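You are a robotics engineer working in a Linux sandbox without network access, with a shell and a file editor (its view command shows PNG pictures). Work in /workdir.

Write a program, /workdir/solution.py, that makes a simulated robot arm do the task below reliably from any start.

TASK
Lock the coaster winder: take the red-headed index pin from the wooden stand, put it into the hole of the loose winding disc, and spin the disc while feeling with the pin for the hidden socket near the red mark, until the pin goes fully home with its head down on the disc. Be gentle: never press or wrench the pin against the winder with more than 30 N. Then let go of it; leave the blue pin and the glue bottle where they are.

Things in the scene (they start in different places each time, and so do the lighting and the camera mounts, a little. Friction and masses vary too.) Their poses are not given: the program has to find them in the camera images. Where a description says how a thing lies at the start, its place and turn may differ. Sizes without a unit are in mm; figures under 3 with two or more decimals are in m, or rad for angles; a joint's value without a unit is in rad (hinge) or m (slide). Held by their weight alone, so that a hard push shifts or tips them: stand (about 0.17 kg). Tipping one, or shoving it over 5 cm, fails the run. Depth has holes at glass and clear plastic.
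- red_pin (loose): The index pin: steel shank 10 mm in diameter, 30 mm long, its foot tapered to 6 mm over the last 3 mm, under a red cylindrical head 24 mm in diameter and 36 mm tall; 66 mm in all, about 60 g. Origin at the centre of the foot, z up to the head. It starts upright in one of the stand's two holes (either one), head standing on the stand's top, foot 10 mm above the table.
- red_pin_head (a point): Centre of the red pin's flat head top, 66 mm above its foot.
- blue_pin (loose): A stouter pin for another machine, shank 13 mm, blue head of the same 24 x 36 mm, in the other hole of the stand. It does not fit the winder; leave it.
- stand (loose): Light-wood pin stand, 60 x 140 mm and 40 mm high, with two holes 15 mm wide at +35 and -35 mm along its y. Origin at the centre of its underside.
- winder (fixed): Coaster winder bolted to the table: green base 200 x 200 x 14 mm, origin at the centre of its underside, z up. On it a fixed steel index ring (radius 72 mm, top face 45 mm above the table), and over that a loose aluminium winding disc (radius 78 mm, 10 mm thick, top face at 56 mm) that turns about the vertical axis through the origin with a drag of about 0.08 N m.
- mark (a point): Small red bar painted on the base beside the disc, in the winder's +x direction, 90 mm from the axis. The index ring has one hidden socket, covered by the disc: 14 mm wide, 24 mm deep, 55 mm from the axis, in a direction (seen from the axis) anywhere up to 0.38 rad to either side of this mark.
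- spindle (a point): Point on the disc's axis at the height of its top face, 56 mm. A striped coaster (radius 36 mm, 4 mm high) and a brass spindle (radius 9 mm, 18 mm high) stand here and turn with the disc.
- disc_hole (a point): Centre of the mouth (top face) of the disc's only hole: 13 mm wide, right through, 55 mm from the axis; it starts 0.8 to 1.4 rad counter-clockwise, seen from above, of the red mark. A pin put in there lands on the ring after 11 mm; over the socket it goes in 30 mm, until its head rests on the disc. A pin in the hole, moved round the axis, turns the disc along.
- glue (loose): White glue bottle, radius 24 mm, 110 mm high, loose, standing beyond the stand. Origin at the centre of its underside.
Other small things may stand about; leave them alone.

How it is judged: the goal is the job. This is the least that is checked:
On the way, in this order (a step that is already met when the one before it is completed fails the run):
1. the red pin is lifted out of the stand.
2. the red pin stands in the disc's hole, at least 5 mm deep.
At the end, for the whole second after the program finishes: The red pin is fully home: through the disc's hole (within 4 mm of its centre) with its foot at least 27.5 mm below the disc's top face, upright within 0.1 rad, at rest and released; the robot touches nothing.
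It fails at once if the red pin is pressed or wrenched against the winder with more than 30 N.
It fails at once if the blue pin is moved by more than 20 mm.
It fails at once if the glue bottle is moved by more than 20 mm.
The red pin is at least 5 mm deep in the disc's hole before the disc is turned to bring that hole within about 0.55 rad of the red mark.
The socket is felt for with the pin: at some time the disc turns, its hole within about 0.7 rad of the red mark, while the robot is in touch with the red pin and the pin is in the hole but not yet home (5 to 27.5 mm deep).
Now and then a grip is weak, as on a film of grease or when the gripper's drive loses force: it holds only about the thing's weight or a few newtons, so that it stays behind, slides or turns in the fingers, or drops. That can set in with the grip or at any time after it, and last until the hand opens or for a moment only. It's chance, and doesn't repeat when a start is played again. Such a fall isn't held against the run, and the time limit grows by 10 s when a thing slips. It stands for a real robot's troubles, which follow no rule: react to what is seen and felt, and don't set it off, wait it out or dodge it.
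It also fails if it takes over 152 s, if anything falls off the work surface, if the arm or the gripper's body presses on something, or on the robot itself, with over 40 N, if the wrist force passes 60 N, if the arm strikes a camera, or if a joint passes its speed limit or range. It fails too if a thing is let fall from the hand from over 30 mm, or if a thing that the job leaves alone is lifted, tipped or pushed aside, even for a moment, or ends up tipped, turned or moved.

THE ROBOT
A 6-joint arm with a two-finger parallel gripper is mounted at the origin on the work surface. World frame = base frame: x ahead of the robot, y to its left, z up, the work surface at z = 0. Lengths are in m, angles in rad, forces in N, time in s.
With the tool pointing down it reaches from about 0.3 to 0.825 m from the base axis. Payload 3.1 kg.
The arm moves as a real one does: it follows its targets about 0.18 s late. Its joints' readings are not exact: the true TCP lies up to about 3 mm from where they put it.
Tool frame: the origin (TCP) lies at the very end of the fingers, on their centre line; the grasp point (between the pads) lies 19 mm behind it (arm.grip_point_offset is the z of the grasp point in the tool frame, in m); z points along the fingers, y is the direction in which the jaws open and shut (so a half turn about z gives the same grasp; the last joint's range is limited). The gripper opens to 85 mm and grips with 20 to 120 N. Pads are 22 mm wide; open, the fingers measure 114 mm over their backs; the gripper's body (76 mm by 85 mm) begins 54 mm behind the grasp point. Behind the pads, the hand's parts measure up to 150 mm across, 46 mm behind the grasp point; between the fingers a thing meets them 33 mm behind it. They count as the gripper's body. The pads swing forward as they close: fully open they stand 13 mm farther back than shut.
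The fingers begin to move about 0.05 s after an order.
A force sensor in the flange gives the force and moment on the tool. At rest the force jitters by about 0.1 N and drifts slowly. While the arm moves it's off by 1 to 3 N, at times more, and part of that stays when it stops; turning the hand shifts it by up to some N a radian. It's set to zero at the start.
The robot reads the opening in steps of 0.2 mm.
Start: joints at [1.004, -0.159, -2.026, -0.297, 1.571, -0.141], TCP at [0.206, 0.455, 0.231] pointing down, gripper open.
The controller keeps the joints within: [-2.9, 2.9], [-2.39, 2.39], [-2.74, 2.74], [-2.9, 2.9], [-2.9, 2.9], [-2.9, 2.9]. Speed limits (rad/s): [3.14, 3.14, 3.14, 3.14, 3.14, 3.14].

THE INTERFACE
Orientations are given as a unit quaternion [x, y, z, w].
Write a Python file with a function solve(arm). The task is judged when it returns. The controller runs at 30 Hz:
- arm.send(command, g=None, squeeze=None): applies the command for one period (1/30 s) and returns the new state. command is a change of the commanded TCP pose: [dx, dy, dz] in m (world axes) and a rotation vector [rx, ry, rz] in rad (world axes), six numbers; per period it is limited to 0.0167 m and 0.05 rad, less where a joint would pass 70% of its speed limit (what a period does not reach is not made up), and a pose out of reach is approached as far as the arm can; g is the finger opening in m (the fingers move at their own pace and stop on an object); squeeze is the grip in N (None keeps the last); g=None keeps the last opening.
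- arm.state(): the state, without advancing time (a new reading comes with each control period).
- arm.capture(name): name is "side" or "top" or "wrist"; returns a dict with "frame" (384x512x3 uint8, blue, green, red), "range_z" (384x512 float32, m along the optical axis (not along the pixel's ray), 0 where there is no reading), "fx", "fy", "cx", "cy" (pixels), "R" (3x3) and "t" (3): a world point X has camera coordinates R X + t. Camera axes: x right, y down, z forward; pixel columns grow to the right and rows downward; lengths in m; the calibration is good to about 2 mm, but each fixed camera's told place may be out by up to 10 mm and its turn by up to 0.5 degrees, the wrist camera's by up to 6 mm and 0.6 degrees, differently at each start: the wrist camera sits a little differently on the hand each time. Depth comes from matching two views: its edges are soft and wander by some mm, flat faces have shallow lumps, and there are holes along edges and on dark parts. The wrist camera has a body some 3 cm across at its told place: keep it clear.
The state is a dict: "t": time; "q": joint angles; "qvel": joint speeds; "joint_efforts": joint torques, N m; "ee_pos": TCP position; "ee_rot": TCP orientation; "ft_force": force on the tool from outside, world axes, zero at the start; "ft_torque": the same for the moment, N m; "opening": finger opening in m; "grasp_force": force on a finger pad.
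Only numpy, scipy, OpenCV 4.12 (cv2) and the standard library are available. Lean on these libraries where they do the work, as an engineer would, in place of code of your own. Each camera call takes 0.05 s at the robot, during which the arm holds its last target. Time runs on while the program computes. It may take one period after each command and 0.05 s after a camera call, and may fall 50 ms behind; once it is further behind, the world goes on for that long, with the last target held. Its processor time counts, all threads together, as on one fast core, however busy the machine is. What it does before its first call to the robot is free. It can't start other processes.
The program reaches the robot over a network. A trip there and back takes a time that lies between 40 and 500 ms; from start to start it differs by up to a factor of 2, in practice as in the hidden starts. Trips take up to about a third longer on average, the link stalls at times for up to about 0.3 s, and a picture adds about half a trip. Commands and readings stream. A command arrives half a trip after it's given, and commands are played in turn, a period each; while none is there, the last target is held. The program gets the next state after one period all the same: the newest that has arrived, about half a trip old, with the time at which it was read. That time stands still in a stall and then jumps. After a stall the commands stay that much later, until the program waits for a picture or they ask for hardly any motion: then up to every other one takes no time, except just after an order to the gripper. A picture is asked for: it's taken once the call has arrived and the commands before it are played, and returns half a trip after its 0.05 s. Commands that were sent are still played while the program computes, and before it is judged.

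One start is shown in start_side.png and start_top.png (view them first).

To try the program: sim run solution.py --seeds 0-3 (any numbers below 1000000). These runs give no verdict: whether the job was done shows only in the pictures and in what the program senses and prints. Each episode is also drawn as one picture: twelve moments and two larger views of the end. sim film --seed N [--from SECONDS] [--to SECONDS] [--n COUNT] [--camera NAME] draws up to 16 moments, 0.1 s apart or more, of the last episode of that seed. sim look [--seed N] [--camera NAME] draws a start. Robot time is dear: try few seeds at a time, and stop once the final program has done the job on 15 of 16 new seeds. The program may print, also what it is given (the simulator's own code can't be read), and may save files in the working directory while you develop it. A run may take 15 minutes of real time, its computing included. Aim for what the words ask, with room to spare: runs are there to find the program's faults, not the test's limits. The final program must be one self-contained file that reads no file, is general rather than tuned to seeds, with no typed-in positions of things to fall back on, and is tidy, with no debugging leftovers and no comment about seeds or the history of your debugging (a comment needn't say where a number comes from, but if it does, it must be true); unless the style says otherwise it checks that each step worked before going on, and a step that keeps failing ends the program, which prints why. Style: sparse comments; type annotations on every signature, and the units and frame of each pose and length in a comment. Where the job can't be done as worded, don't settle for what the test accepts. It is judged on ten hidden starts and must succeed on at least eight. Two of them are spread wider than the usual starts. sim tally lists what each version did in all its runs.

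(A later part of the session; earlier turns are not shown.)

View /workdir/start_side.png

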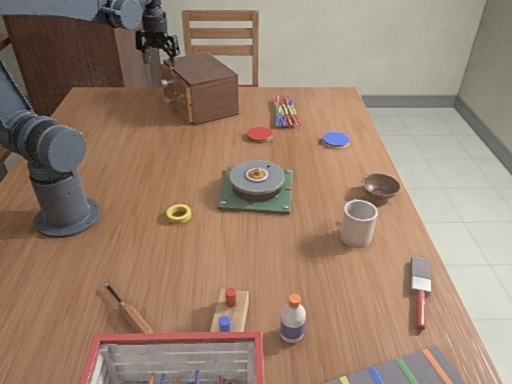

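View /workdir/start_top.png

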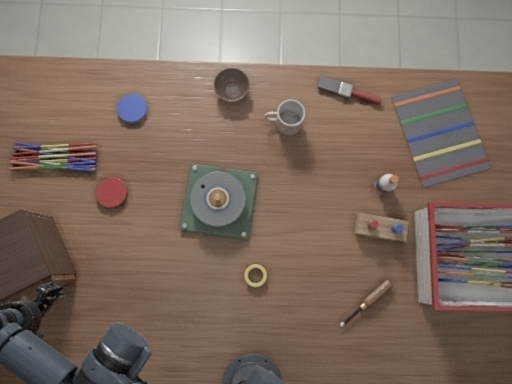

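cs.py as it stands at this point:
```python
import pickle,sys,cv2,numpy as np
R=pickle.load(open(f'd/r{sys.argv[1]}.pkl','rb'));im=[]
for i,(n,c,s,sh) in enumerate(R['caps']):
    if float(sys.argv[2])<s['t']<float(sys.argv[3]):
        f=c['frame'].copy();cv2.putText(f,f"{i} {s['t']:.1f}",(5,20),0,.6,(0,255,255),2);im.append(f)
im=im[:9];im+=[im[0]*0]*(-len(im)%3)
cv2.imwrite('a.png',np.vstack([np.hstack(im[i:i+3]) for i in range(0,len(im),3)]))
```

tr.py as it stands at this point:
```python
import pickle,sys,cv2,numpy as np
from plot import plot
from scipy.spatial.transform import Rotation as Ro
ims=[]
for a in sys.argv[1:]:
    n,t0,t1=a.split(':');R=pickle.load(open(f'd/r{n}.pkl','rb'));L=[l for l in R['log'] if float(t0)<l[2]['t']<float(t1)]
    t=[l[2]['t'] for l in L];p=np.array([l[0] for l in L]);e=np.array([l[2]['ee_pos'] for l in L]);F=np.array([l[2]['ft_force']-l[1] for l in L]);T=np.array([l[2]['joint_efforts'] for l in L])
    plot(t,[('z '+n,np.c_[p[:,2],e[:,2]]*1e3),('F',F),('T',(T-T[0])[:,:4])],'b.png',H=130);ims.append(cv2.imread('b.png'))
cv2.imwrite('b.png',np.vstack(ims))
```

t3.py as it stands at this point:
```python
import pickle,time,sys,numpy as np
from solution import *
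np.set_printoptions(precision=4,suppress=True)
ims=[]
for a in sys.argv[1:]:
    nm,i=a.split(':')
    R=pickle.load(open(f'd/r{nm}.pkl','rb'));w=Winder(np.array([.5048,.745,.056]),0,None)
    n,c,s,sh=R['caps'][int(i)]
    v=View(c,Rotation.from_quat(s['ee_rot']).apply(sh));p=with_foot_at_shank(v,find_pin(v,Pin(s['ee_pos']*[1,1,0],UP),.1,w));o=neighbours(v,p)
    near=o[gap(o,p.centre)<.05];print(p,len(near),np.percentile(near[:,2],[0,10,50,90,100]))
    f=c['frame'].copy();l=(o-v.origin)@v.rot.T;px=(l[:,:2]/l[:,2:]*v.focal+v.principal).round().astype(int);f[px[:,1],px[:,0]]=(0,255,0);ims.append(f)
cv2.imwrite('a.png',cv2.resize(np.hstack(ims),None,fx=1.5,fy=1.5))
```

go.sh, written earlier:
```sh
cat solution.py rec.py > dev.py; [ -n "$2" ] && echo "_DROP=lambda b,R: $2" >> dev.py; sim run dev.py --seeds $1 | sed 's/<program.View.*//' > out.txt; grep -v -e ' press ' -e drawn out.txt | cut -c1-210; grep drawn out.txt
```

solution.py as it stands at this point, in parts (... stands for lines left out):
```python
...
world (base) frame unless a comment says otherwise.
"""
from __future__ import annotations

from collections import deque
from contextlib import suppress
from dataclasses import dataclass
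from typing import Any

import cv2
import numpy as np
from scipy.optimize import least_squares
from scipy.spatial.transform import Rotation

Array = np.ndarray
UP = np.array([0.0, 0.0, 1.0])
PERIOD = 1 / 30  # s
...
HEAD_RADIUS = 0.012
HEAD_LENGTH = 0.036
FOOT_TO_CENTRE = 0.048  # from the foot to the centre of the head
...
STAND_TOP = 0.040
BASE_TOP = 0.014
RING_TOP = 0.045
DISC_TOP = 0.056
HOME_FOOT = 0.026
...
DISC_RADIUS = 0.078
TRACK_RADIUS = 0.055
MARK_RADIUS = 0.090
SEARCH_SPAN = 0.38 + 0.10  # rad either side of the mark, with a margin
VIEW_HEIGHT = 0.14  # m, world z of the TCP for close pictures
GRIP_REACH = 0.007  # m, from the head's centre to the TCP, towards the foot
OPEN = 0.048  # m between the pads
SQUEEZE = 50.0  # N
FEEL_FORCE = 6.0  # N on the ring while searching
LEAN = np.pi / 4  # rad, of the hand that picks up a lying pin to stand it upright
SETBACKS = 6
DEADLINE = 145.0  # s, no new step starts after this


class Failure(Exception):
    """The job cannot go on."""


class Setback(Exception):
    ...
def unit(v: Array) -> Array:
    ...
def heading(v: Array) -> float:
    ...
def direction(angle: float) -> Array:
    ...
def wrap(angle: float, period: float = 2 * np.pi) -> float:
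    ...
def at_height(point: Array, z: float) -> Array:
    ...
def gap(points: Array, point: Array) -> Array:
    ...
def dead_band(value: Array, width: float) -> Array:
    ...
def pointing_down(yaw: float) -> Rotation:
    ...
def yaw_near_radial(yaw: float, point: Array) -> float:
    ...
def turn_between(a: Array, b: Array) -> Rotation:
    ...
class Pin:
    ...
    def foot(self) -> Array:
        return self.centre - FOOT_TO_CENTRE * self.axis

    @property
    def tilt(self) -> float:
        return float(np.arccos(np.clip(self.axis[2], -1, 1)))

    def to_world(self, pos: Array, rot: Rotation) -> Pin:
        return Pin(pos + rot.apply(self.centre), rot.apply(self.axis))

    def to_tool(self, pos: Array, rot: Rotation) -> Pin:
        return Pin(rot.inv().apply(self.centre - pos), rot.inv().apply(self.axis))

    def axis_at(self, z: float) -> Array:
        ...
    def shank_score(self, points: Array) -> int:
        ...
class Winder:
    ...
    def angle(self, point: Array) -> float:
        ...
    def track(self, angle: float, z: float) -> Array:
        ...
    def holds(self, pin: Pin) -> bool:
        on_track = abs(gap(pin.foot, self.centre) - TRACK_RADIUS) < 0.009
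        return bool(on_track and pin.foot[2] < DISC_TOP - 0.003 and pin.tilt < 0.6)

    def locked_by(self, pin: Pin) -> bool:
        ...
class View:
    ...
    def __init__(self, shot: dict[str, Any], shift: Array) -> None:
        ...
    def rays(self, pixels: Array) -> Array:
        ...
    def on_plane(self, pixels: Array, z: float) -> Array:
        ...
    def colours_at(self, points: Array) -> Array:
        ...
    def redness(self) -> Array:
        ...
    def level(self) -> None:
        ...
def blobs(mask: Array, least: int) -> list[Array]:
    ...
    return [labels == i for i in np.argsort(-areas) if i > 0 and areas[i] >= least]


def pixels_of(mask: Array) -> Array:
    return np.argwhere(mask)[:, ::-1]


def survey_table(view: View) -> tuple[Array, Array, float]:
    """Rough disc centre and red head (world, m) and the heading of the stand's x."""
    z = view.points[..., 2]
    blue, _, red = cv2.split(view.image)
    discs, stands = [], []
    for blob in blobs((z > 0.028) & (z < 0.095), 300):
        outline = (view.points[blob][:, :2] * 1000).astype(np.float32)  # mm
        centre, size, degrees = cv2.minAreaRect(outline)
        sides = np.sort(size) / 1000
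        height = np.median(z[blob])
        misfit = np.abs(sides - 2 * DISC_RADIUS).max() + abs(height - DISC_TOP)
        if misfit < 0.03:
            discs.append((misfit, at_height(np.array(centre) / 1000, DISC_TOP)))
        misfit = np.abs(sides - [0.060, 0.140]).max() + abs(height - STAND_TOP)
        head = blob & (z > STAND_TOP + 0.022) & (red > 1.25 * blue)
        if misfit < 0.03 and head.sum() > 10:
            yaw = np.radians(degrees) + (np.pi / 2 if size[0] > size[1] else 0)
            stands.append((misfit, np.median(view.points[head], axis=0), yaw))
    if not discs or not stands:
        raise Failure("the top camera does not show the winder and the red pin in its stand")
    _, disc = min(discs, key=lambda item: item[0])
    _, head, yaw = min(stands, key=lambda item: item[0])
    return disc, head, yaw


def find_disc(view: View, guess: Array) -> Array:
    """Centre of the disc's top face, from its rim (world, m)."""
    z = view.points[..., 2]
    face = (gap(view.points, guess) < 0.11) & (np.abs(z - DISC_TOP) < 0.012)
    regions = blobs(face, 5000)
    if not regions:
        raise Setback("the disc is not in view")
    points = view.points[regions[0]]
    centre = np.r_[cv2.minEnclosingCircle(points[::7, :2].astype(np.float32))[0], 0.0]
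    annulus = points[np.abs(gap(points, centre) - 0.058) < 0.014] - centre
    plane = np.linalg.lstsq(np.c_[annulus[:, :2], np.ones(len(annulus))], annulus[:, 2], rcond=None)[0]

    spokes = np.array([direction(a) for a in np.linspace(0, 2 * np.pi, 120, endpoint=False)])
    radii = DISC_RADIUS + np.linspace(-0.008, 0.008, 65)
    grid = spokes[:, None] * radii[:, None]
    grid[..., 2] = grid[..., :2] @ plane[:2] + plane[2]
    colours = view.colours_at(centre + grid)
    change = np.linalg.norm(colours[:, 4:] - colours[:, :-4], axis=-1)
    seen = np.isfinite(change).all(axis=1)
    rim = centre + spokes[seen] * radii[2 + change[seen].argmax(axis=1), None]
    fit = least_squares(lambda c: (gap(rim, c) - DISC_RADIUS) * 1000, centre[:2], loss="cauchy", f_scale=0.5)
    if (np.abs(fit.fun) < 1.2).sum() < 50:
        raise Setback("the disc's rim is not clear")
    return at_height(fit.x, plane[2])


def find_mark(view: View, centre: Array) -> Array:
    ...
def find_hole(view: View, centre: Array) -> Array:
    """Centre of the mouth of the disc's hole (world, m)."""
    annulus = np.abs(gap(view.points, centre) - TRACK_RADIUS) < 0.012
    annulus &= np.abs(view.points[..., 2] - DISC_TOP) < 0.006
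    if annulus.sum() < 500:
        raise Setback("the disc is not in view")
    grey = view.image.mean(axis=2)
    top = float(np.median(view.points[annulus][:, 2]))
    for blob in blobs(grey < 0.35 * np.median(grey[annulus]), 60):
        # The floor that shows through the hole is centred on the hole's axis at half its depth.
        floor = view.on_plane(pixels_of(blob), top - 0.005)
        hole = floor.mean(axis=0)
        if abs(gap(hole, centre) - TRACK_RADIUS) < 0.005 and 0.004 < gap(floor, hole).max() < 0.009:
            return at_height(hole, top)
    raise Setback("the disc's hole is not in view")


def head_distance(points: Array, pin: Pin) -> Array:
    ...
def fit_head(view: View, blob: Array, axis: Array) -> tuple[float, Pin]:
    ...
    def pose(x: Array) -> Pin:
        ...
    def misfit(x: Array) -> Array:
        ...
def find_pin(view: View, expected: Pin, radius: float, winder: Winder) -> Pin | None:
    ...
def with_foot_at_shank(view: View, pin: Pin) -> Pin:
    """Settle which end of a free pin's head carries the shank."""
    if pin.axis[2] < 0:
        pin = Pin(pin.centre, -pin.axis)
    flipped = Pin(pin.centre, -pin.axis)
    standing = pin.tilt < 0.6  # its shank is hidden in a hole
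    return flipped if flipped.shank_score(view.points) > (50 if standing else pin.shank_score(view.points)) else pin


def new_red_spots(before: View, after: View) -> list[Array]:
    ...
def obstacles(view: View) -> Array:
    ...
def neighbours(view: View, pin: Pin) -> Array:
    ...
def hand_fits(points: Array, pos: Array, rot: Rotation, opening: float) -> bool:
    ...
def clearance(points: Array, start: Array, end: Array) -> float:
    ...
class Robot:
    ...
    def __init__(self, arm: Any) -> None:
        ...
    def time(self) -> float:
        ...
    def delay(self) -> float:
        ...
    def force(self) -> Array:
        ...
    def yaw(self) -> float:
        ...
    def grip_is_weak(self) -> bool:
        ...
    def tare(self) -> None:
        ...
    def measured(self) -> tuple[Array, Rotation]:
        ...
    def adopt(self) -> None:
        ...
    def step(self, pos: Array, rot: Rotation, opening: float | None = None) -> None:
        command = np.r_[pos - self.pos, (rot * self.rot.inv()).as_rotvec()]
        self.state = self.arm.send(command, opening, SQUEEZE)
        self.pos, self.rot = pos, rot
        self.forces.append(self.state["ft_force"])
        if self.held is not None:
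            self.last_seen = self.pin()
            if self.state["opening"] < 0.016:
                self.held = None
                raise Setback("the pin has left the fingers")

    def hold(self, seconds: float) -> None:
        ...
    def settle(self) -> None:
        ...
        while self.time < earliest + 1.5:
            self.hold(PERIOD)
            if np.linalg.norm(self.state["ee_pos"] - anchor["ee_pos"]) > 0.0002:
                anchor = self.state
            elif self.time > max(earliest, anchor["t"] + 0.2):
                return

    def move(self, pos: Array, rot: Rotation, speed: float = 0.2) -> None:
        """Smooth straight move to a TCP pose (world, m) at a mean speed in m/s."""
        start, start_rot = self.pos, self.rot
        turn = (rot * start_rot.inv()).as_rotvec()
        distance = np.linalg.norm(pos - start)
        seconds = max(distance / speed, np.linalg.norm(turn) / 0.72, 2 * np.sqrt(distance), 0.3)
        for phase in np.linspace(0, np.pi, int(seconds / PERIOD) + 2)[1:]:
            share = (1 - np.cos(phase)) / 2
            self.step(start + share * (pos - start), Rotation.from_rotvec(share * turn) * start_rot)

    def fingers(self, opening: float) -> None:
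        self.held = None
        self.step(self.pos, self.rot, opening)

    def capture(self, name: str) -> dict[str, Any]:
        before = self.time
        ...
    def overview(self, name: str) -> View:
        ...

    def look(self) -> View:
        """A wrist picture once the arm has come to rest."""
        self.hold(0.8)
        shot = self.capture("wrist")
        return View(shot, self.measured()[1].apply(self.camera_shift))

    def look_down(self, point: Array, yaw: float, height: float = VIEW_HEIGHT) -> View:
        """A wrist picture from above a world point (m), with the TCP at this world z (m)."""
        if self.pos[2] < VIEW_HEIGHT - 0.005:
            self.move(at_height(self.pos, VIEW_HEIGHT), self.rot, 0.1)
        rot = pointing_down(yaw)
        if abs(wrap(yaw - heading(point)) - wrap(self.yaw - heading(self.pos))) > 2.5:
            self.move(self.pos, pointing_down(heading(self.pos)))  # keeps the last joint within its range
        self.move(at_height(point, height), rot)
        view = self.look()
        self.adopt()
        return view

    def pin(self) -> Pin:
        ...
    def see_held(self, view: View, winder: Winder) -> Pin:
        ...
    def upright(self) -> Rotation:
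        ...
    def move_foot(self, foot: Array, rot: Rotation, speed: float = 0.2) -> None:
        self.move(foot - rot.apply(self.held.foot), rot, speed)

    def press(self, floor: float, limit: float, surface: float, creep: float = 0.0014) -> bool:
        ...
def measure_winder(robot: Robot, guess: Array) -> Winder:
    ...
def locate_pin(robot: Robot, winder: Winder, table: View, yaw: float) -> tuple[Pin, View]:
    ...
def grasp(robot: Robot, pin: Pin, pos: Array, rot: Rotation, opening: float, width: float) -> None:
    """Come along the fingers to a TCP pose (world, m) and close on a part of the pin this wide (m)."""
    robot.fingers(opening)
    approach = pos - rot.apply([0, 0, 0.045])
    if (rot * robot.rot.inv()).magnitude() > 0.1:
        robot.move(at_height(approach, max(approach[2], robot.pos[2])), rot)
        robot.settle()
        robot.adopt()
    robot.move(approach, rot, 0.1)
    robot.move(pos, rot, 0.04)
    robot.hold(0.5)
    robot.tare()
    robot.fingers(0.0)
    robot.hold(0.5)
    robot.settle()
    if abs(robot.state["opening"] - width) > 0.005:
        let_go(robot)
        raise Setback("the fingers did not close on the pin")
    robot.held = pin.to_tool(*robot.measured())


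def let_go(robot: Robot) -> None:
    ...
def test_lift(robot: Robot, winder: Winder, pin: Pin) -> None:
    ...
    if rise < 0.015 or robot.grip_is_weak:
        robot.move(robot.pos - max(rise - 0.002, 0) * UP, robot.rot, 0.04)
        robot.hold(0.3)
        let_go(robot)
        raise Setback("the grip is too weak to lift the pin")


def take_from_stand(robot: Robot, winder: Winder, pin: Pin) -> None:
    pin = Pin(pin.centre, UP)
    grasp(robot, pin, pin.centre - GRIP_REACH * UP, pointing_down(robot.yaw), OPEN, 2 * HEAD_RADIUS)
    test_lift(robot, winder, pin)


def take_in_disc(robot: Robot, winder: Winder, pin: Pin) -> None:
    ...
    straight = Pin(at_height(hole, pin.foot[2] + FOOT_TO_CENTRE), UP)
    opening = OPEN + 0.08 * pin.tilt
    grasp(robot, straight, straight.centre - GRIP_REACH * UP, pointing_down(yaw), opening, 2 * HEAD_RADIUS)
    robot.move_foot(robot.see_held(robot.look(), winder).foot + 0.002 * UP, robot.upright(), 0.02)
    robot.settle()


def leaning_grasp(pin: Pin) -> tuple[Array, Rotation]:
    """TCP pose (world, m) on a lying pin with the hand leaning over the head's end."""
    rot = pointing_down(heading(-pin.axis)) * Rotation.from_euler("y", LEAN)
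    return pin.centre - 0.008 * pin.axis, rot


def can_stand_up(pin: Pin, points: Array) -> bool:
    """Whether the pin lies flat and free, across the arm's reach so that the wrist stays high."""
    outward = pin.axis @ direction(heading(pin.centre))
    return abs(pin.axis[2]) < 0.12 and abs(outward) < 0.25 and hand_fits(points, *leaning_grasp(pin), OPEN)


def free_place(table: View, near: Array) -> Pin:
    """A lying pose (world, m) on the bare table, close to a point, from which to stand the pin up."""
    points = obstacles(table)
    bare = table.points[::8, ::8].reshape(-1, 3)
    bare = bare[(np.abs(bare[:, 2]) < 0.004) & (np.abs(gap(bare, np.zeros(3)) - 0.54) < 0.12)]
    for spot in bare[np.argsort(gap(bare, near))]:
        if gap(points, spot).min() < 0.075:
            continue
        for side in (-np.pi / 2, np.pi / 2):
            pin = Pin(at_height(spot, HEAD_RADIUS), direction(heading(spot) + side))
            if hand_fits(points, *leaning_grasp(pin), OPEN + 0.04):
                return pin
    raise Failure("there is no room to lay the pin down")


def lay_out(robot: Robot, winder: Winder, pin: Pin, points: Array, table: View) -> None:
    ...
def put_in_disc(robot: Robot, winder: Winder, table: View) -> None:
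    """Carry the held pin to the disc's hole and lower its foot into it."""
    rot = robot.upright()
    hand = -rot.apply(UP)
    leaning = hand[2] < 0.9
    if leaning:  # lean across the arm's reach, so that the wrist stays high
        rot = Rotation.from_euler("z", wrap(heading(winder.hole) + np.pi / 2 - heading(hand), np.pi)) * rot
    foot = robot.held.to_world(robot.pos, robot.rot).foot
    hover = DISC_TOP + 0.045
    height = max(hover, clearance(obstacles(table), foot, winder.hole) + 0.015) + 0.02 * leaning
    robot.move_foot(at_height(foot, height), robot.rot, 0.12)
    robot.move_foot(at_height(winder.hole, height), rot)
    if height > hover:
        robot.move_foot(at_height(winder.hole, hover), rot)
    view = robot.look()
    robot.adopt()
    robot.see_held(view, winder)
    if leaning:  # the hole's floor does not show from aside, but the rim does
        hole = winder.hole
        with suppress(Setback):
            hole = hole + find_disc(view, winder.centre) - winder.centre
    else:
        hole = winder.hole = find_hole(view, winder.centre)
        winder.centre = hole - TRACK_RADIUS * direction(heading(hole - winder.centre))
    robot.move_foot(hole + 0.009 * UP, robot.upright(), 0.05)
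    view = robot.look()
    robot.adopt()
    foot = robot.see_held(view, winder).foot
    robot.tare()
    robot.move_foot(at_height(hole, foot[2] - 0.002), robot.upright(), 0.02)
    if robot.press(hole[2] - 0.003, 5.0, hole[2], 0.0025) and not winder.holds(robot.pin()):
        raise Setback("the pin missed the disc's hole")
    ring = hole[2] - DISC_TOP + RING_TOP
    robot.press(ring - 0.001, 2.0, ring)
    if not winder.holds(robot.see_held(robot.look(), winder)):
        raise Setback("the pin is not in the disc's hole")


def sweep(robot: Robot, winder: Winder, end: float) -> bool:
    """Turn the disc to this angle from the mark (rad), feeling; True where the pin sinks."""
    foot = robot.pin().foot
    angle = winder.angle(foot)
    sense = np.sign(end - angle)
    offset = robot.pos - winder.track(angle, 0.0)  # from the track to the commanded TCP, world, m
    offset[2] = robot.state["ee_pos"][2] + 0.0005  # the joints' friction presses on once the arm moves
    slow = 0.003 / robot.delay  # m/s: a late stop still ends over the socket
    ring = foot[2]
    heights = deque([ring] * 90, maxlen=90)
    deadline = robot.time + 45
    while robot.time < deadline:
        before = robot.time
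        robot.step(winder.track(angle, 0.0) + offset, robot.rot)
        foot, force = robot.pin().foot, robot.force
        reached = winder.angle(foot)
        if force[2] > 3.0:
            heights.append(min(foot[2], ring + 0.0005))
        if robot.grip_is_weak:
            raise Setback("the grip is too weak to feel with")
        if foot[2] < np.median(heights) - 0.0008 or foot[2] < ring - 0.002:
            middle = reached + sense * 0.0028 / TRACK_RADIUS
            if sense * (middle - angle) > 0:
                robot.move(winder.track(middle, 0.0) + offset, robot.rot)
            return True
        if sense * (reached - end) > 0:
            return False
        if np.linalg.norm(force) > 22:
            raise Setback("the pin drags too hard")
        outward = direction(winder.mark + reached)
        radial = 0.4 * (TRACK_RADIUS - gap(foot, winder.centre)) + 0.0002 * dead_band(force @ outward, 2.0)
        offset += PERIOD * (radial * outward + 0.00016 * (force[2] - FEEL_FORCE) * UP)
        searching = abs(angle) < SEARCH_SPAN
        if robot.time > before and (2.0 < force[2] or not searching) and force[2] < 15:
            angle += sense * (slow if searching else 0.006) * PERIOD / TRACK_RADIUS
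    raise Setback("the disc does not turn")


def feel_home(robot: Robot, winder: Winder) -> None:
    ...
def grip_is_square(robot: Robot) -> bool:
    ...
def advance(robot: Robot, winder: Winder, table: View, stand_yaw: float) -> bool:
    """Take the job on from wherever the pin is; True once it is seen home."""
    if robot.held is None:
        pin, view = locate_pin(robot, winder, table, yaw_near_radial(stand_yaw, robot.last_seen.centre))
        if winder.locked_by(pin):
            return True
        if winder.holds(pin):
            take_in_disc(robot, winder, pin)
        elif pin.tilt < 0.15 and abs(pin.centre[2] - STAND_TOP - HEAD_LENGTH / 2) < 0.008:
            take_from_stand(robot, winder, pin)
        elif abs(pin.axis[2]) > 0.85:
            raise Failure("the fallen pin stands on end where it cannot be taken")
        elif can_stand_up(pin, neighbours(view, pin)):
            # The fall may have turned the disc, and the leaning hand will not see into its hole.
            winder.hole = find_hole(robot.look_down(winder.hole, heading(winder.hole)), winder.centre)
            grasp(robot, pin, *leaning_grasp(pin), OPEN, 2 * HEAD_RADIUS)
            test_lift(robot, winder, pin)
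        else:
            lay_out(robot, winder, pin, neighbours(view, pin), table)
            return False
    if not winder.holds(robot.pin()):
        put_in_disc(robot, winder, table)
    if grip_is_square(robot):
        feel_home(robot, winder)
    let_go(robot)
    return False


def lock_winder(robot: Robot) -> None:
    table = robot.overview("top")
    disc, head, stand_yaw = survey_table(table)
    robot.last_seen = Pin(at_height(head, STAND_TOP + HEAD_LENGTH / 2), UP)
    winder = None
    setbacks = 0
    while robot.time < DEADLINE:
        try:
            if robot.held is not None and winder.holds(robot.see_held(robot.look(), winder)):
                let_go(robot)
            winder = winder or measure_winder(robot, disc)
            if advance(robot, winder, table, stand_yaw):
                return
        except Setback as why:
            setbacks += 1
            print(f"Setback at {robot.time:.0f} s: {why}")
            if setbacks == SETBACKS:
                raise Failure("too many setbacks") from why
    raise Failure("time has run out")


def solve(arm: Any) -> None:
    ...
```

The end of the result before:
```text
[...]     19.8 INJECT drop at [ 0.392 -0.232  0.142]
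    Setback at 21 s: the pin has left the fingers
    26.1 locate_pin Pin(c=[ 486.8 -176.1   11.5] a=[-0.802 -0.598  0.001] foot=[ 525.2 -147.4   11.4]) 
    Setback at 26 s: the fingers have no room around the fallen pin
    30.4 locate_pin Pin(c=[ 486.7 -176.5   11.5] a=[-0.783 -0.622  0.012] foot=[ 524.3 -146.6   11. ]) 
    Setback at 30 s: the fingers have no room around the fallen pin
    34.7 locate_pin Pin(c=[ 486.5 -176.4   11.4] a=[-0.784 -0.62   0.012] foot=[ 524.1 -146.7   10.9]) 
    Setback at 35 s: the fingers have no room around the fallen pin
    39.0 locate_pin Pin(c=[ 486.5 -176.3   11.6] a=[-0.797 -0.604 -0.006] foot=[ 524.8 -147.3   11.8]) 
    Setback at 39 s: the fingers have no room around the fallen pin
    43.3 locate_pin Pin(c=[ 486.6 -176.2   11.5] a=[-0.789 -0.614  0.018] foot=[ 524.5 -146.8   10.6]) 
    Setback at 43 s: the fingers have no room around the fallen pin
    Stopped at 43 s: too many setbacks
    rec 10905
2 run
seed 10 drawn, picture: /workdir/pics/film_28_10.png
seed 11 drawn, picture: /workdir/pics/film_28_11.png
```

```bash
cd /workdir; sim film --seed 9 --from 23 --to 28.5 --n 12 --camera wrist; python3 cs.py 37471 22 38; cp a.png c.png;  python3 tr.py 09870:22:29 37471:25:33 09870:126:136; python3 t3.py 10905:-1
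```

View /workdir/b.png

View /workdir/a.png

```bash
cd /workdir; cp $(ls -t pics/part* | head -1) c2.png
```

View /workdir/c2.png

```text
picture: /workdir/pics/part_1_9.png
Pin(centre=array([ 0.4866, -0.1763,  0.0115]), axis=array([-0.7882, -0.6151,  0.0189])) 1577 [0.0048 0.0445 0.0822 0.1102 0.1116]
```

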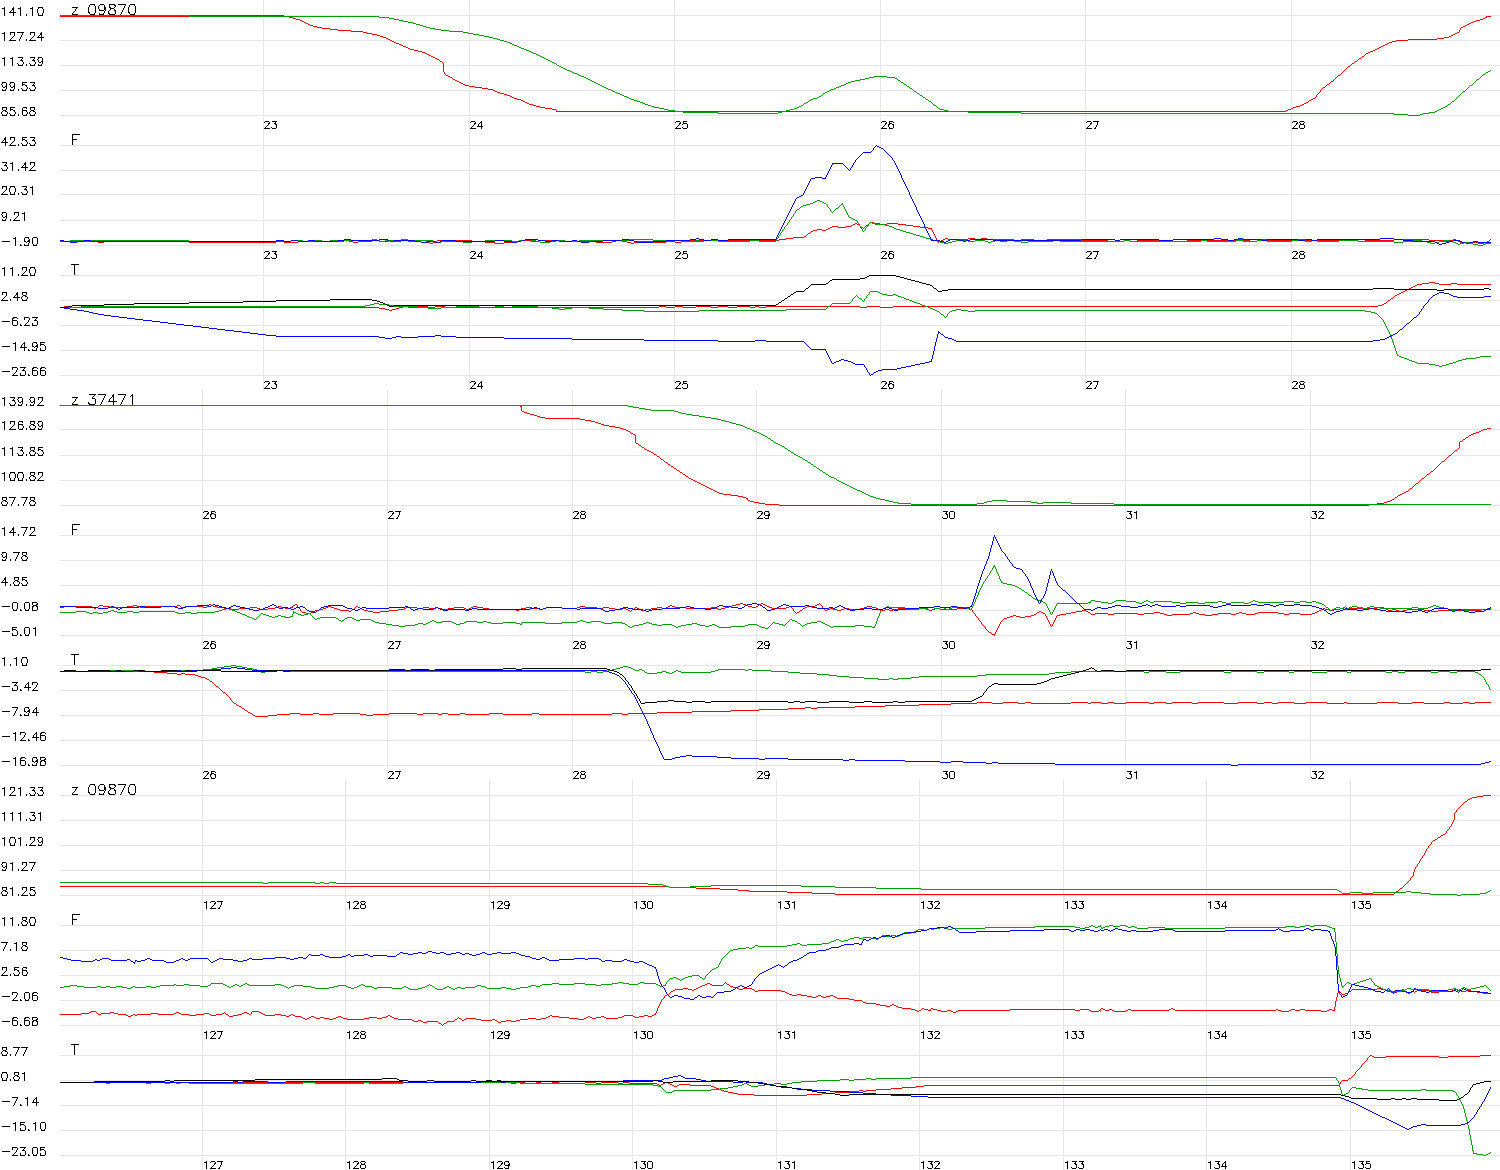

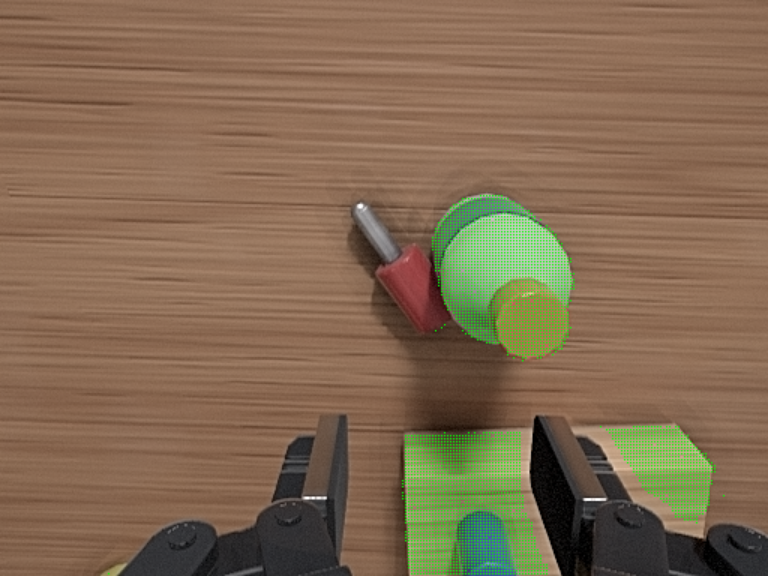

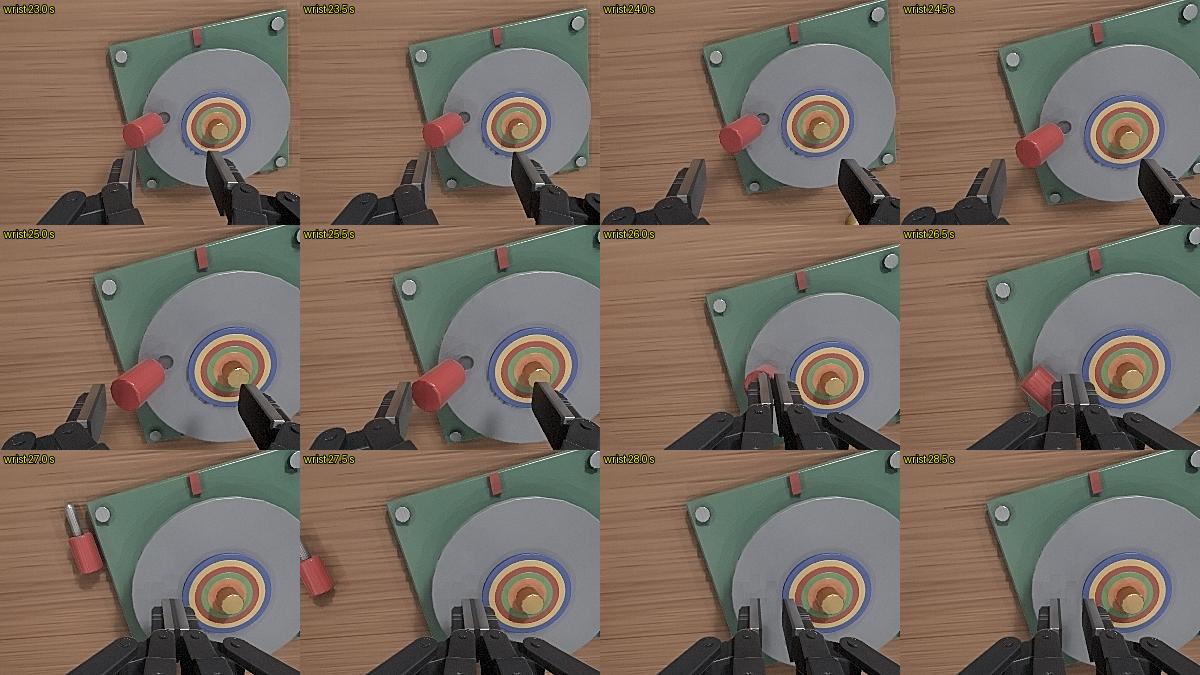

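```bash
cd /workdir; python3 - <<'E'
s=open('solution.py').read()
def rep(a,b):
    global s
    assert s.count(a)==1,a
    s=s.replace(a,b)
def cut(a,b,new):
    global s
    i=s.index(a);j=s.index(b,i);s=s[:i]+new+s[j:]
rep("DEADLINE =","STANDING = 0.7  # rad, more than a pin can lean in the disc's hole\nDEADLINE =")
s=s.replace("pin.tilt < 0.6","pin.tilt < STANDING")
rep('''    def to_world(''','''    @property
    def in_stand(self) -> bool:
        return self.tilt < 0.15 and abs(self.centre[2] - STAND_TOP - HEAD_LENGTH / 2) < 0.008

    def to_world(''')
cut("def survey_table(","def find_disc(",'''def survey_disc(view: View) -> Array:
    """Rough centre of the disc's top face in a view of the whole table (world, m)."""
    z = view.points[..., 2]
    best = (0.03, None)  # misfit (m), centre
    for blob in blobs((z > 0.040) & (z < 0.090), 500):
        centre, size, _ = cv2.minAreaRect((view.points[blob][:, :2] * 1000).astype(np.float32))  # mm
        misfit = np.abs(np.array(size) / 1000 - 2 * DISC_RADIUS).max() + abs(np.median(z[blob]) - DISC_TOP)
        if misfit < best[0]:
            best = (misfit, at_height(np.array(centre) / 1000, DISC_TOP))
    if best[1] is None:
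        raise Failure("the top camera does not show the winder")
    return best[1]


def survey_stand(view: View) -> tuple[Pin, float]:
    """Rough red pin (world, m) and the heading of the stand's x, from the pair of heads on it."""
    z = view.points[..., 2]
    blue, _, red = cv2.split(view.image)
    level = (z > STAND_TOP + 0.02) & (z < STAND_TOP + 0.05)
    reds, blues = (
        [np.median(view.points[blob], axis=0) for blob in blobs(level & colour, 12) if blob.sum() < 200]
        for colour in (red > 1.3 * blue, blue > 1.1 * red)
    )
    best = (0.02, None, None)  # misfit (m), red head, blue head
    for red_head, blue_head in product(reds, blues):
        misfit = abs(gap(red_head, blue_head) - 0.070)
        if misfit < best[0]:
            between = z[gap(view.points, (red_head + blue_head) / 2) < 0.012]
            misfit += abs(np.median(between) - STAND_TOP) if len(between) else np.inf
            best = min(best, (misfit, red_head, blue_head), key=lambda item: item[0])
    _, red_head, blue_head = best
    if red_head is None:
        raise Failure("the top camera does not show the pins in their stand")
    return Pin(at_height(red_head, STAND_TOP + HEAD_LENGTH / 2), UP), heading(red_head - blue_head) + np.pi / 2


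''')
rep("from typing","from itertools import product\nfrom typing")
rep('''    disc, head, stand_yaw = survey_table(table)
    robot.last_seen = Pin(at_height(head, STAND_TOP + HEAD_LENGTH / 2), UP)
''','''    disc = survey_disc(table)
    robot.last_seen, stand_yaw = survey_stand(table)
''')
rep("            return at_height(hole, top)","            return at_height(centre + TRACK_RADIUS * direction(heading(hole - centre)), top)")
rep("        winder.centre = hole - TRACK_RADIUS * direction(heading(hole - winder.centre))\n","")
rep('''        self.forces.append(self.state["ft_force"])
        if self.held''','''        self.forces.append(self.state["ft_force"])
        self.watch_pin()

    def watch_pin(self) -> None:
        if self.held''')
rep('''        shot = self.capture("wrist")
''','''        shot = self.capture("wrist")
        self.watch_pin()
''')
cut("    def move(self","    def fingers(",'''    def move(self, goal: Array, rot: Rotation, speed: float = 0.2, point: Array = np.zeros(3)) -> None:
        """Bring a point of the tool (tool frame, m) straight to a goal (world, m) at a mean speed in m/s."""
        start, start_rot = self.pos + self.rot.apply(point), self.rot
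        turn = (rot * start_rot.inv()).as_rotvec()
        distance = np.linalg.norm(goal - start)
        seconds = max(distance / speed, np.linalg.norm(turn) / 0.72, 2 * np.sqrt(distance), 0.3)
        for phase in np.linspace(0, np.pi, int(seconds / PERIOD) + 2)[1:]:
            share = (1 - np.cos(phase)) / 2
            turned = Rotation.from_rotvec(share * turn) * start_rot
            self.step(start + share * (goal - start) - turned.apply(point), turned)

''')
rep("        self.move(foot - rot.apply(self.held.foot), rot, speed)","        self.move(foot, rot, speed, self.held.foot)")
cut("def take_from_stand(","def leaning_grasp(",'''def take_from_stand(robot: Robot, winder: Winder, pin: Pin, points: Array, stand_yaw: float) -> None:
    """Lift the pin, with the jaws along the stand unless these points (world, m) are in the way."""
    pin = Pin(pin.centre, UP)
    pos = pin.centre - GRIP_REACH * UP
    rots = [pointing_down(yaw_near_radial(stand_yaw + turn, pos)) for turn in (0, np.pi / 2)]
    rot = next((rot for rot in rots if hand_fits(points, pos, rot, OPEN)), rots[0])
    grasp(robot, pin, pos, rot, OPEN, 2 * HEAD_RADIUS)
    test_lift(robot, winder, pin)


def take_in_disc(robot: Robot, winder: Winder, pin: Pin) -> None:
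    """Grip the pin that stands or leans in the disc's hole, along its axis, and straighten it."""
    hole = pin.axis_at(DISC_TOP - 0.005)
    if pin.tilt < 0.08:
        pin, yaw = Pin(pin.centre, UP), heading(hole)
    else:  # with the jaws across the lean, closing them does not wedge the pin further
        yaw = yaw_near_radial(heading(pin.axis), hole)
    rot = turn_between(UP, pin.axis) * pointing_down(yaw)
    grasp(robot, pin, pin.centre - GRIP_REACH * pin.axis, rot, OPEN, 2 * HEAD_RADIUS)
    seen = robot.see_held(robot.look(), winder)
    robot.move_foot(seen.axis_at(DISC_TOP - 0.005) + (seen.foot[2] - DISC_TOP + 0.006) * UP, robot.upright(), 0.02)
    robot.settle()
    robot.see_held(robot.look(), winder)


''')
rep('''    robot.move_foot(seen.axis_at(DISC_TOP - 0.005) + (seen.foot[2] - DISC_TOP + 0.006) * UP, robot.upright(), 0.02)
    robot.settle()
''','''    robot.move_foot(at_height(seen.axis_at(hole[2]), seen.foot[2] + 0.001), robot.upright(), 0.02)
''')
cut("def can_stand_up(","def free_place(",'''def can_stand_up(pin: Pin, points: Array, table: Array, opening: float = OPEN) -> bool:
    """Whether the pin lies flat, across the arm's reach, with room for the leaning hand and the wrist.

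    points are the things near the pin and table those on the whole table (world, m).
    """
    outward = pin.axis @ direction(heading(pin.centre))
    tall = table[table[:, 2] > 0.125]
    wrist_is_free = gap(tall, pin.centre + 0.16 * pin.axis).min(initial=np.inf) > 0.13
    flat = abs(pin.axis[2]) < 0.12
    return flat and abs(outward) < 0.25 and wrist_is_free and hand_fits(points, *leaning_grasp(pin), opening)


''')
rep("if hand_fits(points, *leaning_grasp(pin), OPEN + 0.04):","if can_stand_up(pin, points, points, OPEN + 0.04):")
rep('''        if pin.tilt < STANDING and gap(pin.centre, robot.pos) < 0.03:
''','''        if gap(pin.centre, expected.centre) < (0.03 if pin.tilt < STANDING else 0.003):
''')
cut("        pin, view = locate_pin(","    if not winder.holds(robot.pin())",'''        yaw = yaw_near_radial(stand_yaw, robot.last_seen.centre) if robot.last_seen.in_stand else robot.yaw
        pin, view = locate_pin(robot, winder, table, yaw)
        if winder.locked_by(pin):
            return True
        around = neighbours(view, pin)
        if winder.holds(pin):
            take_in_disc(robot, winder, pin)
        elif pin.in_stand:
            take_from_stand(robot, winder, pin, around, stand_yaw)
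        elif abs(pin.axis[2]) > 0.85:
            raise Setback("the fallen pin stands on end where it cannot be taken")
        elif can_stand_up(pin, around, obstacles(table)):
            # The fall may have turned the disc, and the leaning hand will not see into its hole.
            winder.hole = find_hole(robot.look_down(winder.hole, robot.yaw), winder.centre)
            grasp(robot, pin, *leaning_grasp(pin), OPEN, 2 * HEAD_RADIUS)
            test_lift(robot, winder, pin)
        else:
            lay_out(robot, winder, pin, around, table)
            return False
''')
rep('''            middle = reached + sense * 0.0028 / TRACK_RADIUS
            if sense * (middle - angle) > 0:
                robot.move(winder.track(middle, 0.0) + offset, robot.rot)
''','''            middle = reached + sense * 0.0032 / TRACK_RADIUS  # the foot tips in before the socket's middle
            robot.move(winder.track(middle, 0.0) + offset, robot.rot)
''')
cut("        searching = abs(angle)","    raise Setback(\"the disc does not",'''        searching = abs(angle) < SEARCH_SPAN
        lead = sense * (angle - reached) * TRACK_RADIUS
        ready = force[2] > 2.0 and lead < 0.0048 if searching else lead < 0.009
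        if ready and force[2] < 15 and robot.time > before:
            angle += sense * (slow if searching else 0.007) * PERIOD / TRACK_RADIUS
''')
rep('''    approach = pos - rot.apply([0, 0, 0.045])
    if (rot * robot.rot.inv()).magnitude() > 0.1:
        robot.move(at_height(approach, max(approach[2], robot.pos[2])), rot)
''','''    approach = pos - rot.apply([0, 0, 0.045])
    if (rot * robot.rot.inv()).magnitude() > 0.1 or gap(approach, robot.pos) > 0.03:
        robot.travel(at_height(approach, max(approach[2], robot.pos[2])), rot)
''')
cut("        rot = pointing_down(yaw)\n        if abs(wrap(yaw","        view = self.look()",'''        self.travel(at_height(point, VIEW_HEIGHT), pointing_down(yaw))
''')
rep('''yaw: float, height: float = VIEW_HEIGHT) -> View:
        """A wrist picture from above a world point (m), with the TCP at this world z (m)."""''','''yaw: float) -> View:
        """A wrist picture from above a world point (m)."""''')
rep('''    def fingers(''','''    def travel(self, pos: Array, rot: Rotation) -> None:
        """Move to a TCP pose (world, m), turning the way that keeps the last joint within its range."""
        yaw = heading(rot.apply([1, 0, 0]))
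        if abs(wrap(yaw - heading(pos)) - wrap(self.yaw - heading(self.pos))) > 2.3:
            self.move((self.pos + pos) / 2, pointing_down(heading(self.pos + pos)))
        self.move(pos, rot)

    def fingers(''')
open('solution.py','w').write(s)
E
cat > t5.py <<'E'
import pickle,glob,time,numpy as np
from solution import *
np.set_printoptions(precision=3,suppress=True)
for f in glob.glob('d/r*.pkl'):
    v=View(pickle.load(open(f,'rb'))['caps'][0][1],np.zeros(3));v.level();t=time.time();p,y=survey_stand(v);print(f,survey_disc(v),p.centre,round(wrap(y,np.pi),2),round(time.time()-t,2))
E
python3 t5.py; bash go.sh 8-9 "b.pos[2]>.13 and gap(b.state['ee_pos'],R['hole'])<.03"
```

```text
d/r09645.pkl [0.555 0.208 0.056] [ 0.532 -0.158  0.058] 0.28 0.01
d/r29799.pkl [0.493 0.045 0.056] [ 0.43  -0.234  0.058] 0.32 0.01
d/r06855.pkl [0.473 0.156 0.056] [ 0.39  -0.208  0.058] -0.05 0.01
d/r02567.pkl [0.524 0.251 0.056] [ 0.468 -0.252  0.058] 0.36 0.01
seed 8: stopped at 152.01 s: out of time (152.01 s, 0.49 s of it while the program computed)
  peaks (forces smoothed over 0.04 s; joint_speed as a share of its limit): {'wrist_N': 11.54, 'joint_speed': 0.47}
  printed:
    8.6 find_hole [512.9 306.   57. ]
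    8.6 measure_winder W([510.1 249.2  56. ] mark=0.173 hole=[513.6 304.1  56.1] r=55.0 a=1.33) shift=[1.1 1.7 0.9] delay=0.7
    12.6 locate_pin Pin(c=[ 491.9 -243.1   58.2] a=[0.036 0.015 0.999] foot=[ 490.2 -243.8   10.2]) 
    16.3 grasp None
    18.2 see_held Pin(c=[ 492.4 -243.2   75.5] a=[ 0.015 -0.002  1.   ] foot=[ 491.7 -243.1   27.5]) held Pin(c=[ 0.4  0.2 -6
    22.1 INJECT drop at [0.513 0.304 0.143]
    Setback at 23 s: the pin has left the fingers
    25.1 locate_pin Pin(c=[533.6 298.   88. ] a=[ 0.459 -0.076  0.885] foot=[511.6 301.7  45.5]) 
    31.2 grasp None
    32.7 see_held Pin(c=[532.8 299.1  88.1] a=[ 0.489 -0.107  0.865] foot=[509.3 304.2  46.6]) held Pin(c=[-0.8 -0.5 -6.4] a=
    34.9 see_held Pin(c=[511.4 304.6  95.6] a=[ 0.01  -0.019  1.   ] foot=[510.9 305.5  47.6]) held Pin(c=[-0.8 -0.6 -6.5] a=
    83.7 sweep !! the disc does not turn
    Setback at 84 s: the disc does not turn
    85.2 see_held Pin(c=[551.3 284.9  92.7] a=[ 0.009 -0.015  1.   ] foot=[550.9 285.6  44.7]) held Pin(c=[-0.8 -0.6 -6.5] a=
    86.8 let_go None
    89.0 locate_pin Pin(c=[550.9 286.1  92.9] a=[0.017 0.018 1.   ] foot=[550.1 285.2  44.9]) 
    94.0 grasp None
    95.6 see_held Pin(c=[550.6 287.1  92.8] a=[-0.001  0.021  1.   ] foot=[550.7 286.1  44.8]) held Pin(c=[-0.1  0.1 -6.6] a=
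    97.3 see_held Pin(c=[550.7 287.1  92.7] a=[0.005 0.01  1.   ] foot=[550.5 286.6  44.7]) held Pin(c=[-0.1  0.1 -6.7] a=[ 0
    143.2 sweep !! the disc does not turn
    Setback at 143 s: the disc does not turn
    144.7 see_held Pin(c=[551.3 286.1  92.8] a=[0.002 0.002 1.   ] foot=[551.2 286.   44.8]) held Pin(c=[-0.1 -0.  -6.7] a=[ 
    146.2 let_go None
    148.6 locate_pin Pin(c=[550.9 286.5  93. ] a=[-0.001  0.023  1.   ] foot=[550.9 285.4  45. ]) 
    rec 37471
seed 9: ran (112.32 s, 0.92 s of it while the program computed)
  peaks (forces smoothed over 0.04 s; joint_speed as a share of its limit): {'wrist_N': 13.03, 'joint_speed': 0.42}
  printed:
    8.7 find_hole !! the disc's hole is not in view
    8.7 measure_winder !! the disc's hole is not in view
    Setback at 9 s: the disc's hole is not in view
    16.5 find_hole !! the disc's hole is not in view
    16.5 measure_winder !! the disc's hole is not in view
    Setback at 17 s: the disc's hole is not in view
    24.3 find_hole [471.7  74.8  57.8]
    24.3 measure_winder W([462.7  23.1  56. ] mark=0.179 hole=[471.8  77.3  56.2] r=55.0 a=1.23) shift=[-1.4 -2.   1.7] delay
    27.2 locate_pin Pin(c=[ 440.5 -255.4   58. ] a=[0.026 0.008 1.   ] foot=[ 439.3 -255.8   10. ]) 
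    30.7 grasp None
    32.9 let_go None
    Setback at 33 s: the grip is too weak to lift the pin
    35.2 locate_pin Pin(c=[ 440.6 -256.2   58.2] a=[0.056 0.022 0.998] foot=[ 437.9 -257.2   10.2]) 
    38.8 grasp None
    40.6 see_held Pin(c=[ 440.4 -256.6   75.2] a=[0.013 0.016 1.   ] foot=[ 439.8 -257.4   27.2]) held Pin(c=[-0.3  0.7 -6.1]
    43.3 INJECT drop at [0.472 0.078 0.143]
    Setback at 44 s: the pin has left the fingers
    46.2 locate_pin Pin(c=[467.5  57.1  88.4] a=[-0.106 -0.483  0.869] foot=[472.5  80.3  46.7]) 
    52.8 grasp None
    54.2 see_held Pin(c=[468.2  57.2  87.1] a=[-0.099 -0.471  0.877] foot=[472.9  79.8  45. ]) held Pin(c=[-0.5  0.6 -5.7] a=
    56.4 see_held Pin(c=[471.9  76.9  93.6] a=[ 0.01 -0.02  1.  ] foot=[471.4  77.8  45.6]) held Pin(c=[-0.4  0.3 -5.5] a=[-0
    99.2 sweep True foot=[509.3  49.6  43.6] F=[-1.   2.5 -1.6] ang=0.338
    102.5 see_held Pin(c=[510.3  47.4  86.8] a=[-0.004 -0.015  1.   ] foot=[510.5  48.1  38.8]) held Pin(c=[-0.4  0.6 -5.8] a
    108.4 let_go None
    110.7 locate_pin Pin(c=[511.2  48.1  74. ] a=[-0.01   0.027  1.   ] foot=[511.7  46.8  26. ]) 
    The pin is home after 111 s
    rec 09870
2 run
seed 8 drawn, picture: /workdir/pics/film_30_8.png
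seed 9 drawn, picture: /workdir/pics/film_30_9.png
Traceback (most recent call last):
  File "/workdir/t5.py", line 5, in <module>
    v=View(pickle.load(open(f,'rb'))['caps'][0][1],np.zeros(3));v.level();t=time.time();p,y=survey_stand(v);print(f,survey_disc(v),p.centre,round(wrap(y,np.pi),2),round(time.time()-t,2))
                                                                                            ~~~~~~~~~~~~^^^
  File "/workdir/solution.py", line 251, in survey_stand
    raise Failure("the top camera does not show the pins in their stand")
solution.Failure: the top camera does not show the pins in their stand
```

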